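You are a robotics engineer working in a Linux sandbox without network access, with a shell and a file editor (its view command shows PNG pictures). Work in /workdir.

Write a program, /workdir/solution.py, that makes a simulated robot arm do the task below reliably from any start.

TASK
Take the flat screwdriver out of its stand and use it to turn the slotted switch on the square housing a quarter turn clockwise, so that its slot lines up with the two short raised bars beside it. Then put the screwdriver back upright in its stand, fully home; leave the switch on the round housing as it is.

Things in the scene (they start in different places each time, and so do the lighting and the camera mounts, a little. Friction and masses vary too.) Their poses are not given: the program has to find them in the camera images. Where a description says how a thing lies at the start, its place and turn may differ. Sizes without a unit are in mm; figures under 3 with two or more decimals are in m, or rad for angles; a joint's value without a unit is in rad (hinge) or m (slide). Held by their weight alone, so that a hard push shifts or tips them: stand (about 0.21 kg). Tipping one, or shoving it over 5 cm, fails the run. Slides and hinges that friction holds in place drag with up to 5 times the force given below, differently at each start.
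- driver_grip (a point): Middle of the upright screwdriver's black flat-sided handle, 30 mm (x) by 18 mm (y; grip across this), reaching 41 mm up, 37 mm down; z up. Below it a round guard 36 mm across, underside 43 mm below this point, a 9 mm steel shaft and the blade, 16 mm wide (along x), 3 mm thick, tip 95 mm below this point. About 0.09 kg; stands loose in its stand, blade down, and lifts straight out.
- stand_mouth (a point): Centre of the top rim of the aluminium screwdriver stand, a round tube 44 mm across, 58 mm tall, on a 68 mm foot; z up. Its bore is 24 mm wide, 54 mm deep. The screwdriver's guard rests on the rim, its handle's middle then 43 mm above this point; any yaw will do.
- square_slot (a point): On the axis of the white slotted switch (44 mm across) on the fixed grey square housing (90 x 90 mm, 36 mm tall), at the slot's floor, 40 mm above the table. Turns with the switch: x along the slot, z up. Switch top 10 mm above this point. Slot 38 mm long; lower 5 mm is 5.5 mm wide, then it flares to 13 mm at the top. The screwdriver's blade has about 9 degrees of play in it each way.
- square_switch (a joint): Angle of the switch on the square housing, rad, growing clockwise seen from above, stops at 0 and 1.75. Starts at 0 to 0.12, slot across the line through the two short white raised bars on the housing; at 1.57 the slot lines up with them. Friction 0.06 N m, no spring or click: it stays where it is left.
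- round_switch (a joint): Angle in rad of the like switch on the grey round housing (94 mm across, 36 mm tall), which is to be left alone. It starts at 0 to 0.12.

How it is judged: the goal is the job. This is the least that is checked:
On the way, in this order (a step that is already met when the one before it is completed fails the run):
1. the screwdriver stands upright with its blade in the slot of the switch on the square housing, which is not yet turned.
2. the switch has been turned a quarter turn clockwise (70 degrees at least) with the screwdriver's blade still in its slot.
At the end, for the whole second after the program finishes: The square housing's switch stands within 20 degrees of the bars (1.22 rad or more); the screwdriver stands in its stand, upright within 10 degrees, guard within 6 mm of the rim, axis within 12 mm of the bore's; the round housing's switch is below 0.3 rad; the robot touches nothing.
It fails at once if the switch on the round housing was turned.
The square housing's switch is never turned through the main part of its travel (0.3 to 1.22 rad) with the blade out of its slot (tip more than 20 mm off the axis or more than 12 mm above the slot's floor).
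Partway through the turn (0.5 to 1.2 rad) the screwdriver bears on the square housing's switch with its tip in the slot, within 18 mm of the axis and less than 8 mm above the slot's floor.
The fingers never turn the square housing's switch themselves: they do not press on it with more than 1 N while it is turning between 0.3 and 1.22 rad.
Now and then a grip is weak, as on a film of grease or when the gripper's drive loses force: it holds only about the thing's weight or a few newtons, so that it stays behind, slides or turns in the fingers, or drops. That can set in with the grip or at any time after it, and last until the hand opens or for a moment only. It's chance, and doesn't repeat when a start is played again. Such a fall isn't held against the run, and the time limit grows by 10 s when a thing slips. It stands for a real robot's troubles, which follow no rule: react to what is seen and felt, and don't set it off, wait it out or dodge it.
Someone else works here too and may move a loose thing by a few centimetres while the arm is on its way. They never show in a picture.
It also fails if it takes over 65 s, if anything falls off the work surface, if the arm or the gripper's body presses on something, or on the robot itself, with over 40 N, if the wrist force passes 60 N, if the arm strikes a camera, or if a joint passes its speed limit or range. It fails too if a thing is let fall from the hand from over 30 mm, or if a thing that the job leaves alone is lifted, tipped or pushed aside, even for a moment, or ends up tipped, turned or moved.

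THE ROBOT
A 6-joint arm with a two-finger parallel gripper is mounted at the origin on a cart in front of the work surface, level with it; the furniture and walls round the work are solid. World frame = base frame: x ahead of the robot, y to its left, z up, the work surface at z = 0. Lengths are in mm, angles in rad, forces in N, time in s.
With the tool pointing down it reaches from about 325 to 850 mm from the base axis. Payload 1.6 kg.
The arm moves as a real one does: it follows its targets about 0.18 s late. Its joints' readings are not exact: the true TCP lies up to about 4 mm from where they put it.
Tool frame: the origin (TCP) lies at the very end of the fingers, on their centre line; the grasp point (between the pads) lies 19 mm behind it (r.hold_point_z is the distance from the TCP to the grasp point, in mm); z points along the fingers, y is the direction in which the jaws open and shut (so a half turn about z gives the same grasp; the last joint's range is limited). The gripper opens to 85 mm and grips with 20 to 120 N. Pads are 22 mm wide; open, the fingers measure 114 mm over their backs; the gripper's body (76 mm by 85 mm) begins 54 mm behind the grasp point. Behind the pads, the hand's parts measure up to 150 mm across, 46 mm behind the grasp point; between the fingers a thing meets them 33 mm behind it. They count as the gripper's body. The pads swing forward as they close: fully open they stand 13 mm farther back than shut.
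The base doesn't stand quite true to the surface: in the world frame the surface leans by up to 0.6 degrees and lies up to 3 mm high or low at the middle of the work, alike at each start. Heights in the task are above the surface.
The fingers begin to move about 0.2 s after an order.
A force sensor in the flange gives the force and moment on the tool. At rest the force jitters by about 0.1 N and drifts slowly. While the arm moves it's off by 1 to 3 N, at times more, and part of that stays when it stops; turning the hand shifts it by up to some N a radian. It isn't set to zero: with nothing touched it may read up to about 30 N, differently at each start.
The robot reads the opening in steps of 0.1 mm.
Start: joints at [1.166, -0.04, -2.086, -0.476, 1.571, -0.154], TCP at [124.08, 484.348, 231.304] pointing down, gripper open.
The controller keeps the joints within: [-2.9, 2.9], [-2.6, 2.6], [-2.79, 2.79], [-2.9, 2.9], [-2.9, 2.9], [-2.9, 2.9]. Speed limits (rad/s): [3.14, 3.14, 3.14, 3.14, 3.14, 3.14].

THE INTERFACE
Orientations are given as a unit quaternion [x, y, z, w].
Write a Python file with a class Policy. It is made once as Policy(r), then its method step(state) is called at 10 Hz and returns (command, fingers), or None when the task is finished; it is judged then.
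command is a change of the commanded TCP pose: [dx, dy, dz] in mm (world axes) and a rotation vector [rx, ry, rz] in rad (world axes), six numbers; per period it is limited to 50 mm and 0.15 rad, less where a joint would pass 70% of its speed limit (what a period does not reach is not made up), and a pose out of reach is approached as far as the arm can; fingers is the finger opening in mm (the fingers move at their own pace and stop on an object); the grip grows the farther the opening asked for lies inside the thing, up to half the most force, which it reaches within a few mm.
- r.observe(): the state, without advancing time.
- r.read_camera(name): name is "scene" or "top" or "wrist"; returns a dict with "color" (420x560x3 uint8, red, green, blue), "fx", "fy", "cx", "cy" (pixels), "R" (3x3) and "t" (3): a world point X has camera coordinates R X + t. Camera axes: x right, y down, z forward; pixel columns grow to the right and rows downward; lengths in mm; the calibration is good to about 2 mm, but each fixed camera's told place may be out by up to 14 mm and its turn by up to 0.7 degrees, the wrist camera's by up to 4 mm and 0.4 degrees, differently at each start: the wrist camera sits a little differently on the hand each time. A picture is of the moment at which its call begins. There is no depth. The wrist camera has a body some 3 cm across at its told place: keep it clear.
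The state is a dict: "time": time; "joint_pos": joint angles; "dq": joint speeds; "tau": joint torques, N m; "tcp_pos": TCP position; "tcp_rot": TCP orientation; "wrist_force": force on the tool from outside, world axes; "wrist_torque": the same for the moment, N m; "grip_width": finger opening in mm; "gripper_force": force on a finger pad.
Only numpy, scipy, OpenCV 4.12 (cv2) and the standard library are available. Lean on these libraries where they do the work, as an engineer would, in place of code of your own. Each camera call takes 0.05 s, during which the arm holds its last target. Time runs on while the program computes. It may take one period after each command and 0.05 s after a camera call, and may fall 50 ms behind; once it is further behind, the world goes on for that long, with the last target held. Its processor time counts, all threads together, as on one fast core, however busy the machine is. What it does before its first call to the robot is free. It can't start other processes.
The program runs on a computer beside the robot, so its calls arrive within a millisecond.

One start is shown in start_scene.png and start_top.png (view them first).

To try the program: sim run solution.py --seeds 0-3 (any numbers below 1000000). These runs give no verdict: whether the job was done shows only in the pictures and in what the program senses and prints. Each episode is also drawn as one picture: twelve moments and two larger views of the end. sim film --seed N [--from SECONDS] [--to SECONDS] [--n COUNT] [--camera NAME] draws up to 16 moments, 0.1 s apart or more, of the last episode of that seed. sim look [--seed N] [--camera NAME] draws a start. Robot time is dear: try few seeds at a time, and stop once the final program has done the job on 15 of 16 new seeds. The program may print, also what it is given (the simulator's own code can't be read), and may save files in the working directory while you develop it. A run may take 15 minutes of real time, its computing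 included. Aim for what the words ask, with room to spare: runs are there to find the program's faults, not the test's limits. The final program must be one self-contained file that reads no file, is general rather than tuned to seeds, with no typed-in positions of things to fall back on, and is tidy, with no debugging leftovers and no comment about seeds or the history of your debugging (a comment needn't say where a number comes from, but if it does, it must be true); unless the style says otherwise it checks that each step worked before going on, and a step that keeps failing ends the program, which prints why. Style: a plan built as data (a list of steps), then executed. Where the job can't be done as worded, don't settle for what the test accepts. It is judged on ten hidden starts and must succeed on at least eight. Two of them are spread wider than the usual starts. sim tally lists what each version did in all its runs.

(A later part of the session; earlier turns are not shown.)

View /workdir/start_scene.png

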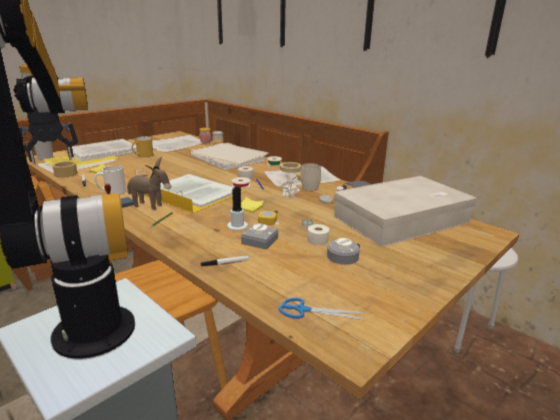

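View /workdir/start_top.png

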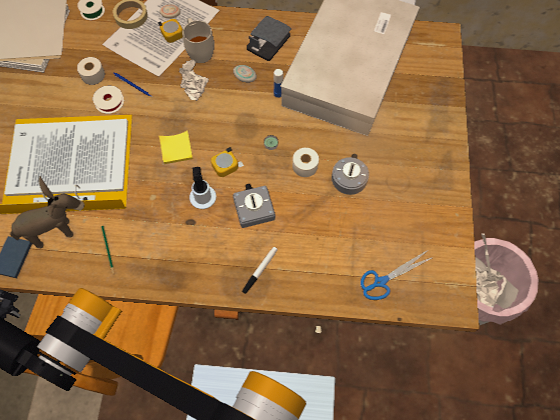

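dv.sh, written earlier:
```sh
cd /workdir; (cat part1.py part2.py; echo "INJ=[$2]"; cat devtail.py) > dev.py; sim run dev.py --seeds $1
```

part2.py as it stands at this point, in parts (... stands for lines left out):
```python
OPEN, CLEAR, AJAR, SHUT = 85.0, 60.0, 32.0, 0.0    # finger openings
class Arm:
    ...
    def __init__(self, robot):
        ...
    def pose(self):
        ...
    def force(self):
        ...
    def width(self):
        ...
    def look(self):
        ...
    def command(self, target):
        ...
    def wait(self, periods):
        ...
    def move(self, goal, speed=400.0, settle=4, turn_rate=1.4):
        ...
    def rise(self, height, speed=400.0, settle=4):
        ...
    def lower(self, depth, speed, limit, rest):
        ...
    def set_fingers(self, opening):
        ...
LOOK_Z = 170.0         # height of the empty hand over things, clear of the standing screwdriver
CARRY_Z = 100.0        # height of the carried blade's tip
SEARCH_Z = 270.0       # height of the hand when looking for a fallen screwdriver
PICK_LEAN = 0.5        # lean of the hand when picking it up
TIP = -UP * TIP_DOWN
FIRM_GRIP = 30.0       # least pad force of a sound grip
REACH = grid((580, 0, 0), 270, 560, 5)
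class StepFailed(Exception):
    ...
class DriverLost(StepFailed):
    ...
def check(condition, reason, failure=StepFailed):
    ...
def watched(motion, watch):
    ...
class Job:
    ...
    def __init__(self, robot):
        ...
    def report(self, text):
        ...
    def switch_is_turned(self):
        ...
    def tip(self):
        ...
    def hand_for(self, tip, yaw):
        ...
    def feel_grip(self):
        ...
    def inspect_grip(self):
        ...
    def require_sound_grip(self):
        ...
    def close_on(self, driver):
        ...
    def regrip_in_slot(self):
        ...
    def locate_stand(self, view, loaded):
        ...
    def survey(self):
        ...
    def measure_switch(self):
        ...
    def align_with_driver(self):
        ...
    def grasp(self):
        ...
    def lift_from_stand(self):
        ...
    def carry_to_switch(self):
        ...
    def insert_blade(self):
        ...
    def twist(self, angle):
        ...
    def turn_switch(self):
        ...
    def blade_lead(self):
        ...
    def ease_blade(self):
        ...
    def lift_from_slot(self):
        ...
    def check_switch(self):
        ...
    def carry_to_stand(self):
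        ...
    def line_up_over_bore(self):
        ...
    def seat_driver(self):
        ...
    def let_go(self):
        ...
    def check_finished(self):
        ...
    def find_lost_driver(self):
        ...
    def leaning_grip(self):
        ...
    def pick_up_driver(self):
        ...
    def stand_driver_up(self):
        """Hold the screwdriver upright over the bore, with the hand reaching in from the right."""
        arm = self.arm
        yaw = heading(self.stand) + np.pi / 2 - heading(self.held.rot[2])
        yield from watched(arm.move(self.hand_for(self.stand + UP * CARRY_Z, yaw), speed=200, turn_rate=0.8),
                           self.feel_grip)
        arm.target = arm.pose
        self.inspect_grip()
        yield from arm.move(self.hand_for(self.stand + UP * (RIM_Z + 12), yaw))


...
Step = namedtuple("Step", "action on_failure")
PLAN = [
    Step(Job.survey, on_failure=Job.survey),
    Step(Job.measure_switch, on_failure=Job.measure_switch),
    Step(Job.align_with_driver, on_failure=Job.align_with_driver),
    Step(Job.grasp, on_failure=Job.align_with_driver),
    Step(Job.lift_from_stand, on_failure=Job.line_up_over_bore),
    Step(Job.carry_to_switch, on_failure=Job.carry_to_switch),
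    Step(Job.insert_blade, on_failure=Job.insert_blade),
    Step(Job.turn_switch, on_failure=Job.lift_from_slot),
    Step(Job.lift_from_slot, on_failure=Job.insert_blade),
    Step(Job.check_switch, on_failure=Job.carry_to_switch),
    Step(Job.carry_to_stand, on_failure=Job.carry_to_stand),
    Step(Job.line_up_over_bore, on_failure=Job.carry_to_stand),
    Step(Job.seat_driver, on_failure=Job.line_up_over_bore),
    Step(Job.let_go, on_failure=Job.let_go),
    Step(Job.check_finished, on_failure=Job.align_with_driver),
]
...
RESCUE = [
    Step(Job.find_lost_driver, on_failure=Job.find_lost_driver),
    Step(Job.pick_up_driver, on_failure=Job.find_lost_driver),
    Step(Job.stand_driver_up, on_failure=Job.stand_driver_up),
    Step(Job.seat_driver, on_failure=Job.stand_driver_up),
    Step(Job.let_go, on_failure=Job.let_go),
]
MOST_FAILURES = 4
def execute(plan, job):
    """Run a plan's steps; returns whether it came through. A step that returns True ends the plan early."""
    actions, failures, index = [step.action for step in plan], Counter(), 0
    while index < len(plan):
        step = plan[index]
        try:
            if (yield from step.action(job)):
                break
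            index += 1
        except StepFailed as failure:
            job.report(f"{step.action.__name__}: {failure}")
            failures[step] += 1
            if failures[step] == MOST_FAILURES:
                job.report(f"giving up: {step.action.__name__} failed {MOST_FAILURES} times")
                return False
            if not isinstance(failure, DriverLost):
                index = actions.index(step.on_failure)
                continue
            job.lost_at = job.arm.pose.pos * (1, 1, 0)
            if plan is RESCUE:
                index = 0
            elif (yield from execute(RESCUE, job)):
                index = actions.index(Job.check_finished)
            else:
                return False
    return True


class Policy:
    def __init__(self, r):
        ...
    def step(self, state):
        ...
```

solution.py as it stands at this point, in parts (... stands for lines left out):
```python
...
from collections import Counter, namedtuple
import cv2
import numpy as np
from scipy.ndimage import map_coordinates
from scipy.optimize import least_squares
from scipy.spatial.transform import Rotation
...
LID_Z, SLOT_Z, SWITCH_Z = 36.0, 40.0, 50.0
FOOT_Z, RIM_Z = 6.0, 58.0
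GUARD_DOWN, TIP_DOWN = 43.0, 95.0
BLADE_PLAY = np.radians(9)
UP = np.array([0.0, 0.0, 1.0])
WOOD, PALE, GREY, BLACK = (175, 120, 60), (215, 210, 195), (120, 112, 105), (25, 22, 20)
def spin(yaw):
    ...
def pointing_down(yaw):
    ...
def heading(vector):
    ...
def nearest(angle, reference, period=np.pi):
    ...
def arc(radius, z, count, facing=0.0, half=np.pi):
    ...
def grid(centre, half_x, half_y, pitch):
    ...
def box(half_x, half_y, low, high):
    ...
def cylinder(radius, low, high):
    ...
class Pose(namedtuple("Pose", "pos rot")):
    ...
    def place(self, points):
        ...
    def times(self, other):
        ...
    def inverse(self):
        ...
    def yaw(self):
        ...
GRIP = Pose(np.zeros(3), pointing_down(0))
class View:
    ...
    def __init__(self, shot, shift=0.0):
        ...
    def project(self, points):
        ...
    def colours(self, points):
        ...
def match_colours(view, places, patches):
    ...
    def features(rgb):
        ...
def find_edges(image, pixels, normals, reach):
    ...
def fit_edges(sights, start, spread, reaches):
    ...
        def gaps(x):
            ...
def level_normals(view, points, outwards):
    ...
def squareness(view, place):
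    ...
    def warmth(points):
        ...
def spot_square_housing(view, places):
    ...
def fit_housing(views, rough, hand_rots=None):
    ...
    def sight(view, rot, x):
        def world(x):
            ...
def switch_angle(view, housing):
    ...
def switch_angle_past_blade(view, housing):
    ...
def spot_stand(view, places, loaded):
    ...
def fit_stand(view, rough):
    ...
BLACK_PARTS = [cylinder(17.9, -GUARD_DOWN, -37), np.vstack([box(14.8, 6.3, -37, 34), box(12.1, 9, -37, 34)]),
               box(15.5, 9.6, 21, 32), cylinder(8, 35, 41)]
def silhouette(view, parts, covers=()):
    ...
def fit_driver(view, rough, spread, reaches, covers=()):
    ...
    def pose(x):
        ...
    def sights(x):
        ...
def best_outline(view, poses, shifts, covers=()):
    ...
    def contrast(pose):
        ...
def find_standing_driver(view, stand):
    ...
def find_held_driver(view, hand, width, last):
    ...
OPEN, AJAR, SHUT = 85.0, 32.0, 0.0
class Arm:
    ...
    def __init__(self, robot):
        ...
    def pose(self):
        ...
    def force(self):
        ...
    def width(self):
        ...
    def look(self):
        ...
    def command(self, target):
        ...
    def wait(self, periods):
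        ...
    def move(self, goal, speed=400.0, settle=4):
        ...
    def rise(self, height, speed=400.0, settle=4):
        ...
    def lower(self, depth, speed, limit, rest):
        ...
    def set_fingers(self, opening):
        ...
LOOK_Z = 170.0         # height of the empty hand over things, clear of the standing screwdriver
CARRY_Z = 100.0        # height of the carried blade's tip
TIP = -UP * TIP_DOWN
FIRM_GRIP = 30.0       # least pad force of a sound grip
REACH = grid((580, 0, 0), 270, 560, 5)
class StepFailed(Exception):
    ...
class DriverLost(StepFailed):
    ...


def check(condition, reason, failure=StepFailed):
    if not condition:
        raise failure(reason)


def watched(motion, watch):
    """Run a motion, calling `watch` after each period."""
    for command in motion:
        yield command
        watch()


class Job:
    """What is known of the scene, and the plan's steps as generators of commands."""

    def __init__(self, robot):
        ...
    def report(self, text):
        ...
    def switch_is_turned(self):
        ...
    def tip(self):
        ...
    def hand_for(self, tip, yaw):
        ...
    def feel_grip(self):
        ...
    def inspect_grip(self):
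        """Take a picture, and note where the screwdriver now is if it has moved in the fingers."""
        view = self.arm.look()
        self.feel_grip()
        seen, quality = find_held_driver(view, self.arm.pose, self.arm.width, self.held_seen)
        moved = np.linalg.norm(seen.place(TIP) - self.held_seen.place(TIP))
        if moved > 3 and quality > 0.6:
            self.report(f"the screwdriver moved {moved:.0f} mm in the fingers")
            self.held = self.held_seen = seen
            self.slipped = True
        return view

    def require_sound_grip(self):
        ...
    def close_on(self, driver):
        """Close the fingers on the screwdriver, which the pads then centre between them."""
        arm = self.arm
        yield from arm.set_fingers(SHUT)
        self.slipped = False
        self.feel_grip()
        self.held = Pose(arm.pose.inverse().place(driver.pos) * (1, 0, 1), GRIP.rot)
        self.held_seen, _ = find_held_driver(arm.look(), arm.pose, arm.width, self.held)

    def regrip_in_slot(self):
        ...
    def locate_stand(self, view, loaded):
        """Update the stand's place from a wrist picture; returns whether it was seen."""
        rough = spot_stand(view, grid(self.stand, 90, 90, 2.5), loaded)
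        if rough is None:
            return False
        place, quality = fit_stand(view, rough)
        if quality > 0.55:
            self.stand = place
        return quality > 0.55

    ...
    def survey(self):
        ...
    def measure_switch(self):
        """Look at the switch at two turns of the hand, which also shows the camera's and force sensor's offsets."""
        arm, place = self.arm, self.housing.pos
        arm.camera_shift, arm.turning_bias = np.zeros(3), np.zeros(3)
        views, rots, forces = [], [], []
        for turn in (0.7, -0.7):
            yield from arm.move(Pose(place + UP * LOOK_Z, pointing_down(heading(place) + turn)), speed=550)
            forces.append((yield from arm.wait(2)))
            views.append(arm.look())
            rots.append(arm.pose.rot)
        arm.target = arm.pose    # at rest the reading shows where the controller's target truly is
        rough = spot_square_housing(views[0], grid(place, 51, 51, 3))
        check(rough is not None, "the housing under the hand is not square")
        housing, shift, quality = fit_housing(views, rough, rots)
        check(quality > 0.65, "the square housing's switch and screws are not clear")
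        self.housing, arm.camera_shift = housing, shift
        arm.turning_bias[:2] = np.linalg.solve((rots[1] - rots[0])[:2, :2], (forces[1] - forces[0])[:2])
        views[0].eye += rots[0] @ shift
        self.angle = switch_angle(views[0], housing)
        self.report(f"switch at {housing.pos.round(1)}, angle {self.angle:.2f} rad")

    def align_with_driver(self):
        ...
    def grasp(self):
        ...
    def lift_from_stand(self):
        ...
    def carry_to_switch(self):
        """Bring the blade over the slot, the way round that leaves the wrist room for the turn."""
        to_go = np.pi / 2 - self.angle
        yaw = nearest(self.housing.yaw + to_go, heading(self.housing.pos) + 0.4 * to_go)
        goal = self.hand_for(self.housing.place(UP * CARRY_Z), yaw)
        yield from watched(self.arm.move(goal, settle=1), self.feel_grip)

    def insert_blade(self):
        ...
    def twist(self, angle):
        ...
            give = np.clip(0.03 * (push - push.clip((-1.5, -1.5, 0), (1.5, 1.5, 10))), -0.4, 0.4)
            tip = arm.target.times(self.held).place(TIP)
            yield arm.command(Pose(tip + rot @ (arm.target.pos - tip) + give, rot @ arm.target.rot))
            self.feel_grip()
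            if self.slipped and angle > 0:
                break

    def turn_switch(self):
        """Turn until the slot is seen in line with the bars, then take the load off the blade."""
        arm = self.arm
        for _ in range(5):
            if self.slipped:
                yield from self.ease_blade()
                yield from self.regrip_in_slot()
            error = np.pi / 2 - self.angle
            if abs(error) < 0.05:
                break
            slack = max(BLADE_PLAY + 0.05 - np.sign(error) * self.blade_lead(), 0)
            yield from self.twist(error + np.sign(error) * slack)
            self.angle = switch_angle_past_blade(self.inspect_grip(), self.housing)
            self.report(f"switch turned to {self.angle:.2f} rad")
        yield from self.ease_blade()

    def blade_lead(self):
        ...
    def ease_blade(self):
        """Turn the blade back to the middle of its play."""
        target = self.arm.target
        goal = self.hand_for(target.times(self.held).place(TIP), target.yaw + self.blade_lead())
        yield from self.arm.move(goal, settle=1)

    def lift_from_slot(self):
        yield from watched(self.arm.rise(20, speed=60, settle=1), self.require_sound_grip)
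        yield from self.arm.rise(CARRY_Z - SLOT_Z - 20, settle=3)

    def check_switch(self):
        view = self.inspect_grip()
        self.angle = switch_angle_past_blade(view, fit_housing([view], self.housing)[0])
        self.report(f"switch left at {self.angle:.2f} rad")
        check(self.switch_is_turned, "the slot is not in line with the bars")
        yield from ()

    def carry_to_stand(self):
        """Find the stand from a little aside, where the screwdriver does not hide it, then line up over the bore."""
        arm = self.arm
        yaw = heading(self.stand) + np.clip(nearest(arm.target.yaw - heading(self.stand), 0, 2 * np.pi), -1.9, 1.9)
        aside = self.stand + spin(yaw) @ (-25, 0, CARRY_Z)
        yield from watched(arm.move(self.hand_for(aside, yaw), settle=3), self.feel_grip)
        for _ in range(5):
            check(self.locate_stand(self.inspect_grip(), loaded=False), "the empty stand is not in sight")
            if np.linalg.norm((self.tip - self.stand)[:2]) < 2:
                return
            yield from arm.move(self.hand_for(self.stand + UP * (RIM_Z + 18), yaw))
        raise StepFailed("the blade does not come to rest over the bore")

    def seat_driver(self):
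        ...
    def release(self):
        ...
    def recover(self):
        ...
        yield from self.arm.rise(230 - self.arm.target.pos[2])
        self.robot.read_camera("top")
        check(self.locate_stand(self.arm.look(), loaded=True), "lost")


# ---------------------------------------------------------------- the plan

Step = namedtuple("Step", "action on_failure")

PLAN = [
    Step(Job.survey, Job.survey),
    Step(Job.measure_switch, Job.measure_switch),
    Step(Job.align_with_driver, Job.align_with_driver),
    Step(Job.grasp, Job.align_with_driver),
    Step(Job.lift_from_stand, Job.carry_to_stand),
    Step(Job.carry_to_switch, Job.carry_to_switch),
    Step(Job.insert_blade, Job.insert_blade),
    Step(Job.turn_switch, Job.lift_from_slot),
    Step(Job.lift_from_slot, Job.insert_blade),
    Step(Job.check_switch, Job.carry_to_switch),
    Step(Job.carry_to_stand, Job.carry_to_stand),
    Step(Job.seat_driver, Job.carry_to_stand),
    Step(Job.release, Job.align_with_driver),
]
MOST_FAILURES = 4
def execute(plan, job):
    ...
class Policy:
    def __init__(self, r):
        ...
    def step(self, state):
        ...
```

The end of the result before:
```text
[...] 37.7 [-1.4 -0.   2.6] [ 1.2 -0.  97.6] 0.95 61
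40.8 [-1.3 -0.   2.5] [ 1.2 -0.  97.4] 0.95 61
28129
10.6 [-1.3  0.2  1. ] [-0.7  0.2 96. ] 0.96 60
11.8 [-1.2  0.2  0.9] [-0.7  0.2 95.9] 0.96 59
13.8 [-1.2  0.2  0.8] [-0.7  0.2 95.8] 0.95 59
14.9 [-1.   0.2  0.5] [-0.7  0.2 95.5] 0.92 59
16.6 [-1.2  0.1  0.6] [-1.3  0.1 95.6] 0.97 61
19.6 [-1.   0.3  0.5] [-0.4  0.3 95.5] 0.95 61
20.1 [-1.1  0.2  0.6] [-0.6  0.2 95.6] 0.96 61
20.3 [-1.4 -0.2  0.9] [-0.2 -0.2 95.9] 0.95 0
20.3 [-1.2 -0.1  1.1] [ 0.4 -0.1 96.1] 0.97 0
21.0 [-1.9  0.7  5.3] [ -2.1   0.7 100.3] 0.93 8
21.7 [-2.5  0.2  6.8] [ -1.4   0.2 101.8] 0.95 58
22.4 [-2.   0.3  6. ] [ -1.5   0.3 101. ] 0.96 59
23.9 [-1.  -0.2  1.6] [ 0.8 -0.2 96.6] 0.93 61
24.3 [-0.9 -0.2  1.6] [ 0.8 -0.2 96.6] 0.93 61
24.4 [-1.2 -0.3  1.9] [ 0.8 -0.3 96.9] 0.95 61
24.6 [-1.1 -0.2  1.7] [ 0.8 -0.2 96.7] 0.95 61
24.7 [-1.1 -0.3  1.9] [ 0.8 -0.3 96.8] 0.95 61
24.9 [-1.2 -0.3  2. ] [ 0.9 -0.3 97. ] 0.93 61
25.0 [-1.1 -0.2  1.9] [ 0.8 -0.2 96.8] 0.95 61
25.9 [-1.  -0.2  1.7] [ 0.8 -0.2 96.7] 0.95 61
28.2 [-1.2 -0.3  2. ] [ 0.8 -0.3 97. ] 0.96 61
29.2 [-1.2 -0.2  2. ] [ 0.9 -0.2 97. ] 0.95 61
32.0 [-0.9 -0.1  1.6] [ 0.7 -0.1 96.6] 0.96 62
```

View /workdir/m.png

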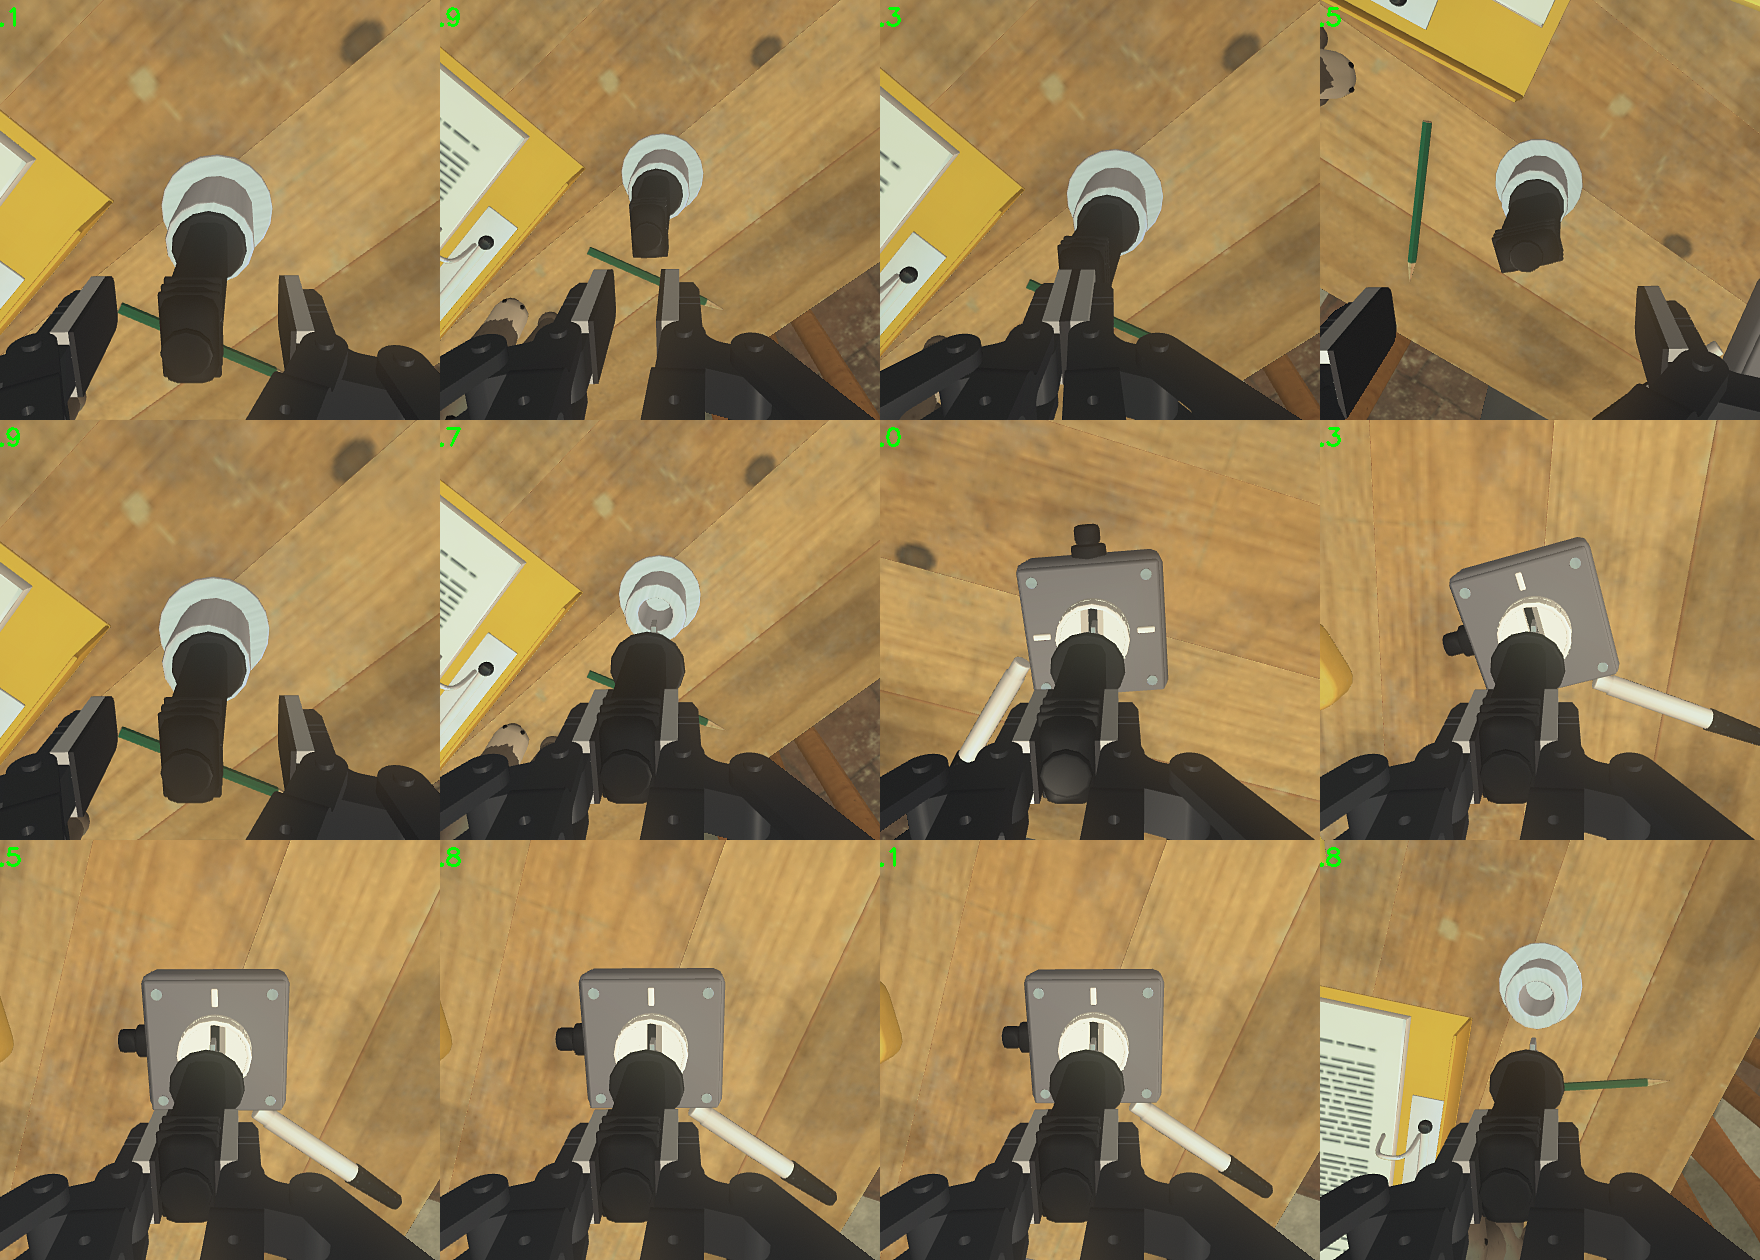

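```bash
cd /workdir; python3 - <<'E'
s=open('part2.py').read()
def rep(a,b):
    global s
    assert s.count(a)==1,a
    s=s.replace(a,b)
a=s.index('        view = self.arm.look()\n        self.feel_grip()');b=s.index('            self.report(f"the screwdriver moved')
s=s[:a]+'''        arm, view = self.arm, self.arm.look()
        self.feel_grip()
        seen, quality = find_held_driver(view, arm.pose, arm.width, self.held_seen, self.gripped)
        in_hand = quality > 0.6 and np.linalg.norm(seen.pos) < 48
        check(in_hand or arm.state["gripper_force"] > 0.5, "the screwdriver has left the fingers", DriverLost)
        moved = np.linalg.norm(seen.place(TIP) - self.held_seen.place(TIP))
        # Depth is uncertain, so a small move only counts if the guard has shifted in the picture.
        now, before = (view.project(arm.pose.times(pose).place(-UP * GUARD_DOWN)) for pose in (seen, self.held_seen))
        if in_hand and moved > (3 if np.linalg.norm(now - before) > 1.7 else 9):
'''+s[b:]
rep('''def watched(motion, watch):
    """Run a motion, calling `watch` after each period."""
    for command in motion:
        yield command
        watch()
''','''def watched(motion, watch):
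    """Run a motion, calling `watch` after each period."""
    for command in motion:
        yield command
        watch()
''')
rep("yield from watched(self.arm.move(goal, settle=1), self.feel_grip)","yield from self.arm.move(goal, settle=1)")
rep("yield from watched(arm.move(self.hand_for(aside, yaw), settle=3), self.feel_grip)","yield from arm.move(self.hand_for(aside, yaw), settle=3)")
rep('''yield from watched(arm.move(self.hand_for(self.stand + UP * CARRY_Z, yaw), speed=200, turn_rate=0.8),
                           self.feel_grip)''',"yield from arm.move(self.hand_for(self.stand + UP * CARRY_Z, yaw), speed=200, turn_rate=0.8)")
rep("        arm.target = arm.pose\n        self.inspect_grip()","        arm.target = arm.pose    # the controller may have cut short a fast turn of the wrist\n        self.inspect_grip()")
rep("            self.feel_grip()\n            if self.slipped:","            if self.slipped:")
rep('''Step = namedtuple("Step", "action on_failure")''','''# on_failure: the step to go on with if this one's check fails; holding: the grip is felt throughout.
Step = namedtuple("Step", "action on_failure holding", defaults=[False])''')
import re
for n in "lift_from_stand carry_to_switch insert_blade turn_switch lift_from_slot check_switch carry_to_stand line_up_over_bore seat_driver stand_driver_up".split():
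    s=re.sub(rf"(Step\(Job\.{n}, on_failure=Job\.\w+)\)",r"\1, holding=True)",s)
rep('''            if (yield from step.action(job)):
                break
''','''            motion = step.action(job)
            if (yield from watched(motion, job.feel_grip) if step.holding else motion):
                break
''')
rep('''        yield from self.arm.rise(CARRY_Z - SLOT_Z - 20, settle=3)

    def check_switch(self):
''','''        yield from self.arm.rise(CARRY_Z - SLOT_Z - 20, settle=0)

    def check_switch(self):
        yield from self.arm.wait(3)
''')
rep("        yield from ()\n","")
rep('''        if quality > 0.55:
            self.stand = place
        return quality > 0.55
''','''        if quality < 0.55:
            return False
        shift, self.stand = np.linalg.norm((place - self.stand)[:2]), place
        if shift > 5:
            self.report(f"stand at {place.round(1)}, {shift:.0f} mm from where it was last seen")
        return True
''')
rep('''    def turn_switch(self):
        """Turn until the slot is seen in line with the bars, then take the load off the blade."""
        arm = self.arm
''','''    def turn_switch(self):
        """Turn until the slot is seen in line with the bars, then take the load off the blade."""
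''')
open('part2.py','w').write(s)
E
cat part1.py part2.py > solution.py; sed -n '/^# -* the job/,$p' solution.py; sh dv.sh 139 "('lift_from_stand',0,9,18.0)"; sh dv.sh 145 "('carry_to_switch',4,2,17.98)"
```

```text
# ---------------------------------------------------------------- the job

LOOK_Z = 170.0         # height of the empty hand over things, clear of the standing screwdriver
CARRY_Z = 100.0        # height of the carried blade's tip
SEARCH_Z = 270.0       # height of the hand when looking for a fallen screwdriver
PICK_LEAN = 0.5        # lean of the hand when picking it up
TIP = -UP * TIP_DOWN
FIRM_GRIP = 30.0       # least pad force of a sound grip
REACH = grid((580, 0, 0), 270, 560, 5)


class StepFailed(Exception):
    """A step's check failed."""


class DriverLost(StepFailed):
    """The screwdriver is neither in the hand nor known to be in its stand."""


def check(condition, reason, failure=StepFailed):
    if not condition:
        raise failure(reason)


def watched(motion, watch):
    """Run a motion, calling `watch` after each period."""
    for command in motion:
        yield command
        watch()


class Job:
    """What is known of the scene, and the plan's steps as generators of commands."""

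    def __init__(self, robot):
        self.robot, self.arm = robot, Arm(robot)
        self.housing = self.stand = self.driver = self.angle = None
        self.gripped = None      # the screwdriver's pose in the hand when the fingers closed
        self.grip_width = None   # the fingers' opening then
        self.held = None         # the screwdriver's pose in the hand now
        self.held_seen = None    # the camera's reading of that pose, against which slips show
        self.lost_at = None      # the place on the table over which it left the hand
        self.slipped = False
        self.rest = None         # the wrist force before the blade touched the switch

    def report(self, text):
        print(f"{self.arm.state['time']:5.1f} s  {text}")

    @property
    def switch_is_turned(self):
        return abs(self.angle - np.pi / 2) < 0.15

    # The screwdriver in the hand

    @property
    def tip(self):
        return self.arm.pose.times(self.held).place(TIP)

    def hand_for(self, tip, yaw):
        """The hand pose that holds the screwdriver upright with its tip at a place."""
        return Pose(tip - TIP, spin(yaw)).times(self.held.inverse())

    def feel_grip(self):
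        check(self.arm.width > 12, "the screwdriver is not between the fingers", DriverLost)
        self.slipped |= self.arm.state["gripper_force"] < FIRM_GRIP or self.arm.width > self.grip_width + 1.5

    def inspect_grip(self):
        """Take a picture, and note where the screwdriver now is if it has moved in the fingers."""
        arm, view = self.arm, self.arm.look()
        self.feel_grip()
        seen, quality = find_held_driver(view, arm.pose, arm.width, self.held_seen, self.gripped)
        in_hand = quality > 0.6 and np.linalg.norm(seen.pos) < 48
        check(in_hand or arm.state["gripper_force"] > 0.5, "the screwdriver has left the fingers", DriverLost)
        moved = np.linalg.norm(seen.place(TIP) - self.held_seen.place(TIP))
        # Depth is uncertain, so a small move only counts if the guard has shifted in the picture.
        now, before = (view.project(arm.pose.times(pose).place(-UP * GUARD_DOWN)) for pose in (seen, self.held_seen))
        if in_hand and moved > (3 if np.linalg.norm(now - before) > 1.7 else 9):
            self.report(f"the screwdriver moved {moved:.0f} mm in the fingers")
            self.held = self.held_seen = seen
            self.slipped = True
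        return view

    def require_sound_grip(self):
        self.inspect_grip()
        check(not self.slipped, "the grip is slipping")

    def close_on(self, driver):
        """Close the fingers on the screwdriver, which the pads then centre between them."""
        arm = self.arm
        yield from arm.set_fingers(SHUT)
        self.slipped, self.grip_width = False, arm.width
        self.feel_grip()
        before = arm.pose.inverse().times(driver)
        swing = np.arctan2(-before.rot[0, 2], -before.rot[2, 2])
        roll = np.pi / 2 if arm.width > 24 else 0
        self.held = self.gripped = Pose(before.pos * (1, 0, 1), pitch(swing) @ GRIP.rot @ spin(roll))
        self.held_seen = find_held_driver(arm.look(), arm.pose, arm.width, self.held, self.held).pose

    def regrip_in_slot(self):
        """Loosen the fingers round the screwdriver while it stands on the slot's floor, and grip afresh."""
        self.report("gripping afresh in the slot")
        driver = Pose(self.housing.place(UP * SLOT_Z) - TIP, spin(self.arm.target.yaw))
        yield from self.arm.set_fingers(AJAR)
        yield from self.arm.move(driver.times(GRIP), settle=1)
        yield from self.close_on(driver)

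    def locate_stand(self, view, loaded):
        """Update the stand's place from a wrist picture; returns whether it was seen."""
        rough = spot_stand(view, grid(self.stand, 90, 90, 2.5), loaded)
        if rough is None:
            return False
        place, quality = fit_stand(view, rough)
        if quality < 0.55:
            return False
        shift, self.stand = np.linalg.norm((place - self.stand)[:2]), place
        if shift > 5:
            self.report(f"stand at {place.round(1)}, {shift:.0f} mm from where it was last seen")
        return True

    # The steps

    def survey(self):
        """Find the things roughly with the top camera."""
        yield from self.arm.wait(1)
        view = View(self.robot.read_camera("top"))
        self.housing, self.stand = spot_square_housing(view, REACH), spot_stand(view, REACH, loaded=True)
        check(self.housing is not None, "no square housing in sight")
        check(self.stand is not None, "no stand with a screwdriver in sight")

    def measure_switch(self):
        """Look at the switch at two turns of the hand, which also shows the camera's and force sensor's offsets."""
        arm, place = self.arm, self.housing.pos
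        arm.camera_shift, arm.turning_bias = np.zeros(3), np.zeros(3)
        views, rots, forces = [], [], []
        for turn in (0.7, -0.7):
            yield from arm.move(Pose(place + UP * LOOK_Z, pointing_down(heading(place) + turn)), speed=550)
            forces.append((yield from arm.wait(2)))
            views.append(arm.look())
            rots.append(arm.pose.rot)
        arm.target = arm.pose    # at rest the reading shows where the controller's target truly is
        rough = spot_square_housing(views[0], grid(place, 51, 51, 3))
        check(rough is not None, "the housing under the hand is not square")
        housing, shift, quality = fit_housing(views, rough, rots)
        check(quality > 0.65, "the square housing's switch and screws are not clear")
        self.housing, arm.camera_shift = housing, shift
        arm.turning_bias[:2] = np.linalg.solve((rots[1] - rots[0])[:2, :2], (forces[1] - forces[0])[:2])
        views[0].eye += rots[0] @ shift
        self.angle = switch_angle(views[0], housing)
        self.report(f"switch at {housing.pos.round(1)}, angle {self.angle:.2f} rad")

    def align_with_driver(self):
        """Hover over the screwdriver until a fresh picture shows the hand lined up with it."""
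        arm = self.arm
        arm.fingers = OPEN
        yield from arm.rise(LOOK_Z - 5 - arm.target.pos[2], settle=0)
        place = self.stand
        yaw = heading(place) if self.driver is None else self.driver.yaw
        for _ in range(5):
            yield from arm.move(Pose(np.r_[place[:2], LOOK_Z], pointing_down(yaw)), speed=550)
            view = arm.look()
            check(self.locate_stand(view, loaded=True), "the screwdriver is not in its stand", DriverLost)
            driver, quality = find_standing_driver(view, self.stand)
            check(quality > 0.55, "the screwdriver's handle is not clear")
            new_yaw = nearest(driver.yaw, np.clip(yaw, heading(place) - 0.4, heading(place) + 0.4))
            self.driver = Pose(driver.pos, spin(new_yaw))
            if np.linalg.norm((driver.pos - place)[:2]) < 5 and abs(new_yaw - yaw) < 0.15:
                return
            place, yaw = driver.pos, new_yaw
        raise StepFailed("the screwdriver keeps moving")

    def grasp(self):
        arm, hand = self.arm, self.driver.times(GRIP)
        arm.fingers, rest = CLEAR, arm.force
        yield from arm.move(Pose(np.r_[hand.pos[:2], LOOK_Z], hand.rot), settle=0)
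        blocked = yield from arm.lower(LOOK_Z - hand.pos[2], 90, 6, rest)
        check(not blocked, "the fingers met something on the way down")
        yield from arm.wait(2)
        before = self.stand
        seen = self.locate_stand(arm.look(), loaded=True)
        check(seen and np.linalg.norm((self.stand - before)[:2]) < 3, "the stand has moved")
        yield from self.close_on(self.driver)
        if self.slipped or arm.width > 20:
            yield from arm.set_fingers(CLEAR)
            raise StepFailed("the grip is weak or askew")

    def lift_from_stand(self):
        yield from self.arm.rise(CARRY_Z - self.tip[2], settle=3)
        self.require_sound_grip()

    def carry_to_switch(self):
        """Bring the blade over the slot, the way round that leaves the wrist room for the turn."""
        to_go = np.pi / 2 - self.angle
        yaw = nearest(self.housing.yaw + to_go, heading(self.housing.pos) + 0.4 * to_go)
        goal = self.hand_for(self.housing.place(UP * CARRY_Z), yaw)
        yield from self.arm.move(goal, settle=1)

    def insert_blade(self):
        arm, floor = self.arm, self.housing.place(UP * SLOT_Z)
        yaw = nearest(self.housing.yaw + np.pi / 2 - self.angle, arm.target.yaw)
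        self.inspect_grip()
        for _ in range(2):
            aimed_with = self.held
            yield from arm.move(self.hand_for(floor + UP * np.clip(self.tip[2] - floor[2], 0, 15), yaw))
            self.inspect_grip()
            if self.held is aimed_with:
                break
        self.rest = arm.force
        yield from arm.lower(self.tip[2] - floor[2] + 5, 12, 4, self.rest)
        self.inspect_grip()
        height = self.tip[2] - floor[2]
        if height > 4:
            yield from arm.rise(20)
            view = self.inspect_grip()
            self.housing = fit_housing([view], self.housing)[0]
            self.angle = switch_angle_past_blade(view, self.housing)
            raise StepFailed(f"the blade stopped {height:.0f} mm above the slot's floor")
        self.report(f"blade in the slot, tip {height:+.1f} mm from the floor's estimated height")

    def twist(self, angle):
        """Turn the screwdriver clockwise about its tip, giving way to side forces; stops if the grip weakens."""
        arm = self.arm
        periods = int(np.ceil(abs(angle) / 0.07))
        for rot in [spin(-angle / periods)] * periods + [np.eye(3)] * 3:
            push = arm.force - self.rest
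            check(np.linalg.norm(push) < 35, "the blade binds in the slot")
            give = np.clip(0.03 * (push - push.clip((-1.5, -1.5, 0), (1.5, 1.5, 10))), -0.4, 0.4)
            tip = arm.target.times(self.held).place(TIP)
            yield arm.command(Pose(tip + rot @ (arm.target.pos - tip) + give, rot @ arm.target.rot))
            if self.slipped:
                break

    def turn_switch(self):
        """Turn until the slot is seen in line with the bars, then take the load off the blade."""
        for _ in range(5):
            if self.slipped:
                yield from self.ease_blade()
                yield from self.regrip_in_slot()
            error = np.pi / 2 - self.angle
            if abs(error) < 0.05:
                break
            slack = max(BLADE_PLAY + 0.05 - np.sign(error) * self.blade_lead(), 0)
            yield from self.twist(error + np.sign(error) * slack)
            self.angle = switch_angle_past_blade(self.inspect_grip(), self.housing)
            self.report(f"switch turned to {self.angle:.2f} rad")
        yield from self.ease_blade()

    def blade_lead(self):
        """How far the hand is turned clockwise of the slot."""
        return nearest(self.housing.yaw + np.pi / 2 - self.angle - self.arm.target.yaw, 0)

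    def ease_blade(self):
        """Turn the blade back to the middle of its play."""
        target = self.arm.target
        goal = self.hand_for(target.times(self.held).place(TIP), target.yaw + self.blade_lead())
        yield from self.arm.move(goal, settle=1)

    def lift_from_slot(self):
        yield from watched(self.arm.rise(20, speed=60, settle=1), self.require_sound_grip)
        yield from self.arm.rise(CARRY_Z - SLOT_Z - 20, settle=0)

    def check_switch(self):
        yield from self.arm.wait(3)
        view = self.inspect_grip()
        self.angle = switch_angle_past_blade(view, fit_housing([view], self.housing)[0])
        self.report(f"switch left at {self.angle:.2f} rad")
        check(self.switch_is_turned, "the slot is not in line with the bars")

    def carry_to_stand(self):
        """Stop a little short of the stand, so that the screwdriver does not hide it."""
        arm, outwards = self.arm, heading(self.stand)
        yaw = outwards + np.clip(nearest(arm.target.yaw - outwards, 0, 2 * np.pi), -1.9, 1.9)
        aside = self.stand + spin(yaw) @ (-25, 0, CARRY_Z)
        if self.tip[2] < CARRY_Z - 20:
            yield from arm.rise(CARRY_Z - self.tip[2], settle=0)
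        yield from arm.move(self.hand_for(aside, yaw), settle=3)

    def line_up_over_bore(self):
        for _ in range(5):
            check(self.locate_stand(self.inspect_grip(), loaded=False), "the empty stand is not in sight")
            if np.linalg.norm((self.tip - self.stand)[:2]) < 2:
                return
            yield from self.arm.move(self.hand_for(self.stand + UP * (RIM_Z + 18), self.arm.target.yaw))
        raise StepFailed("the blade does not come to rest over the bore")

    def seat_driver(self):
        """Lower gently past the rim, quickly down the bore, and slowly until the guard rests."""
        arm, rest = self.arm, self.arm.force
        home = self.stand[2] + RIM_Z + GUARD_DOWN - TIP_DOWN
        for gap, speed in ((46, 30), (8, 80), (-5, 12)):
            if (yield from arm.lower(arm.target.times(self.held).place(TIP)[2] - home - gap, speed, 4, rest)):
                break
        self.inspect_grip()
        gap = self.tip[2] - home
        if gap > 10:
            yield from arm.rise(CARRY_Z - self.tip[2], settle=2)
            raise StepFailed(f"the screwdriver stopped {gap:.0f} mm short of home")

    def let_go(self):
        yield from self.arm.set_fingers(CLEAR)
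        yield from self.arm.rise(LOOK_Z - self.arm.target.pos[2], settle=0)

    def check_finished(self):
        arm = self.arm
        yield from arm.move(Pose(np.r_[self.stand[:2], LOOK_Z], pointing_down(arm.target.yaw)))
        view = arm.look()
        check(self.locate_stand(view, loaded=True), "the screwdriver is not in its stand", DriverLost)
        driver, quality = find_standing_driver(view, self.stand)
        self.driver = Pose(driver.pos, spin(nearest(driver.yaw, heading(self.stand))))
        check(quality > 0.55, "the screwdriver does not stand upright and fully home")
        self.report(f"screwdriver home, {np.linalg.norm((driver.pos - self.stand)[:2]):.1f} mm off the bore's axis")
        check(self.switch_is_turned, "the switch is still to be turned")

    # The steps after a fall

    def find_lost_driver(self):
        """Look in the stand, and return True if it is there; else find it on the table."""
        arm = self.arm
        yield from arm.set_fingers(OPEN)
        yield from arm.rise(LOOK_Z - arm.target.pos[2], settle=0)
        yield from arm.move(Pose(np.r_[self.stand[:2], LOOK_Z + 20], pointing_down(heading(self.stand))), speed=550)
        view = arm.look()
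        if self.locate_stand(view, loaded=True) and find_standing_driver(view, self.stand).quality > 0.55:
            return True
        check(self.locate_stand(view, loaded=False), "the stand is not in sight")
        for ahead, left in ((0, 0), (-130, 0), (0, 150), (0, -150), (90, 0)):
            centre = self.lost_at + spin(heading(self.lost_at)) @ (ahead, left, 0)
            yield from arm.move(Pose(centre + UP * SEARCH_Z, pointing_down(heading(centre))), speed=550)
            driver, quality = find_lying_driver(arm.look(), centre)
            if quality > 0.6:
                self.driver, self.lost_at = driver, driver.pos * (1, 1, 0)
                self.report(f"the screwdriver lies at {driver.pos.round()}")
                return
        raise StepFailed("the fallen screwdriver is not in sight")

    def leaning_grip(self):
        """The hand on the lying handle, leaning back from the blade so that it can later hold it upright."""
        place, blade = self.driver.pos, heading(-self.driver.rot[:, 2])
        rot = spin(blade) @ pitch(-PICK_LEAN) @ pointing_down(0)
        if not -2.6 < nearest(blade - heading(place), 0, 2 * np.pi) < 2.35:    # the last joint's range
            rot = rot @ spin(np.pi)
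        wrist = place - 220 * rot[:, 2]
        check(300 < np.hypot(*wrist[:2]) < 850, "the fallen screwdriver is out of reach")
        return Pose(np.r_[place[:2], max(place[2] - 6, self.stand[2] + 12)], rot)

    def pick_up_driver(self):
        arm, hand = self.arm, self.leaning_grip()
        yield from arm.move(Pose(hand.pos + UP * 190, hand.rot), settle=3)
        check(not (yield from arm.lower(100, 45, 4, arm.force)), "something is in the hand's way")
        yield from arm.wait(2)
        self.driver, quality = refit_lying_driver(arm.look(), self.driver)
        check(quality > 0.5, "the fallen screwdriver is not clear from close by")
        hand, arm.fingers = self.leaning_grip(), 48.0
        yield from arm.move(Pose(hand.pos + UP * 45, hand.rot), settle=3)
        check(np.linalg.norm(arm.pose.pos - arm.target.pos) < 5, "the arm does not reach the fallen screwdriver")
        if (yield from arm.lower(45, 30, 4, arm.force)):
            check(arm.pose.pos[2] < hand.pos[2] + 8, "something is in the fingers' way")
            yield from arm.rise(3, settle=2)
        yield from self.close_on(self.driver)
        yield from watched(arm.rise(130, settle=0), self.feel_grip)

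    def stand_driver_up(self):
        """Hold the screwdriver upright over the bore, with the hand reaching in from the right."""
        arm = self.arm
        yaw = heading(self.stand) + np.pi / 2 - heading(self.held.rot[2])
        yield from arm.move(self.hand_for(self.stand + UP * CARRY_Z, yaw), speed=200, turn_rate=0.8)
        arm.target = arm.pose    # the controller may have cut short a fast turn of the wrist
        self.inspect_grip()
        yield from arm.move(self.hand_for(self.stand + UP * (RIM_Z + 12), yaw))


# ---------------------------------------------------------------- the plan

# on_failure: the step to go on with if this one's check fails; holding: the grip is felt throughout.
Step = namedtuple("Step", "action on_failure holding", defaults=[False])

PLAN = [
    Step(Job.survey, on_failure=Job.survey),
    Step(Job.measure_switch, on_failure=Job.measure_switch),
    Step(Job.align_with_driver, on_failure=Job.align_with_driver),
    Step(Job.grasp, on_failure=Job.align_with_driver),
    Step(Job.lift_from_stand, on_failure=Job.line_up_over_bore, holding=True),
    Step(Job.carry_to_switch, on_failure=Job.carry_to_switch, holding=True),
    Step(Job.insert_blade, on_failure=Job.insert_blade, holding=True),
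    Step(Job.turn_switch, on_failure=Job.lift_from_slot, holding=True),
    Step(Job.lift_from_slot, on_failure=Job.insert_blade, holding=True),
    Step(Job.check_switch, on_failure=Job.carry_to_switch, holding=True),
    Step(Job.carry_to_stand, on_failure=Job.carry_to_stand, holding=True),
    Step(Job.line_up_over_bore, on_failure=Job.carry_to_stand, holding=True),
    Step(Job.seat_driver, on_failure=Job.line_up_over_bore, holding=True),
    Step(Job.let_go, on_failure=Job.let_go),
    Step(Job.check_finished, on_failure=Job.align_with_driver),
]

# Gets a screwdriver that has left the hand back into its stand.
RESCUE = [
    Step(Job.find_lost_driver, on_failure=Job.find_lost_driver),
    Step(Job.pick_up_driver, on_failure=Job.find_lost_driver),
    Step(Job.stand_driver_up, on_failure=Job.stand_driver_up, holding=True),
    Step(Job.seat_driver, on_failure=Job.stand_driver_up, holding=True),
    Step(Job.let_go, on_failure=Job.let_go),
]

MOST_FAILURES = 4


def execute(plan, job):
    """Run a plan's steps; returns whether it came through. A step that returns True ends the plan early."""
    actions, failures, index = [step.action for step in plan], Counter(), 0
    while index < len(plan):
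        step = plan[index]
        try:
            motion = step.action(job)
            if (yield from watched(motion, job.feel_grip) if step.holding else motion):
                break
            index += 1
        except StepFailed as failure:
            job.report(f"{step.action.__name__}: {failure}")
            failures[step] += 1
            if failures[step] == MOST_FAILURES:
                job.report(f"giving up: {step.action.__name__} failed {MOST_FAILURES} times")
                return False
            if not isinstance(failure, DriverLost):
                index = actions.index(step.on_failure)
                continue
            job.lost_at = job.arm.pose.pos * (1, 1, 0)
            if plan is RESCUE:
                index = 0
            elif (yield from execute(RESCUE, job)):
                index = actions.index(Job.check_finished)
            else:
                return False
    return True


class Policy:
    def __init__(self, r):
        self.job = Job(r)
        self.commands = execute(PLAN, self.job)

    def step(self, state):
        self.job.arm.state = state
        return next(self.commands, None)
seed 139: ran (29.2 s, 0.2 s of it while the program computed)
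  peaks (forces smoothed over 0.04 s; joint_speed as a share of its limit): {'wrist_N': 12.48, 'joint_speed': 0.44}
  printed:
      4.8 s  switch at [416.2 133.9   0.5], angle 0.12 rad
      6.5 s  stand at [547.  311.7  -2.5], 14 mm from where it was last seen
     15.1 s  blade in the slot, tip -0.7 mm from the floor's estimated height
     17.8 s  switch turned to 1.44 rad
     18.4 s  switch turned to 1.56 rad
     20.6 s  switch left at 1.60 rad
     27.8 s  screwdriver home, 2.4 mm off the bore's axis
    log 73667
seed 139 drawn, picture: /workdir/pics/film_17_139.png
1 run
seed 145: ran (35.18 s, 0.13 s of it while the program computed)
  peaks (forces smoothed over 0.04 s; joint_speed as a share of its limit): {'wrist_N': 13.63, 'joint_speed': 0.41}
  printed:
      5.0 s  switch at [452.2  -7.4   3.3], angle 0.03 rad
      6.8 s  stand at [661.5 124.8  -0.6], 13 mm from where it was last seen
     10.2 s  lift_from_stand: the screwdriver is not between the fingers
     12.7 s  screwdriver home, 1.4 mm off the bore's axis
     12.7 s  check_finished: the switch is still to be turned
     21.0 s  blade in the slot, tip -1.9 mm from the floor's estimated height
     23.9 s  switch turned to 1.51 rad
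     24.4 s  switch turned to 1.57 rad
     26.5 s  switch left at 1.57 rad
     33.8 s  screwdriver home, 1.3 mm off the bore's axis
    log 35686
seed 145 drawn, picture: /workdir/pics/film_18_145.png
1 run
```

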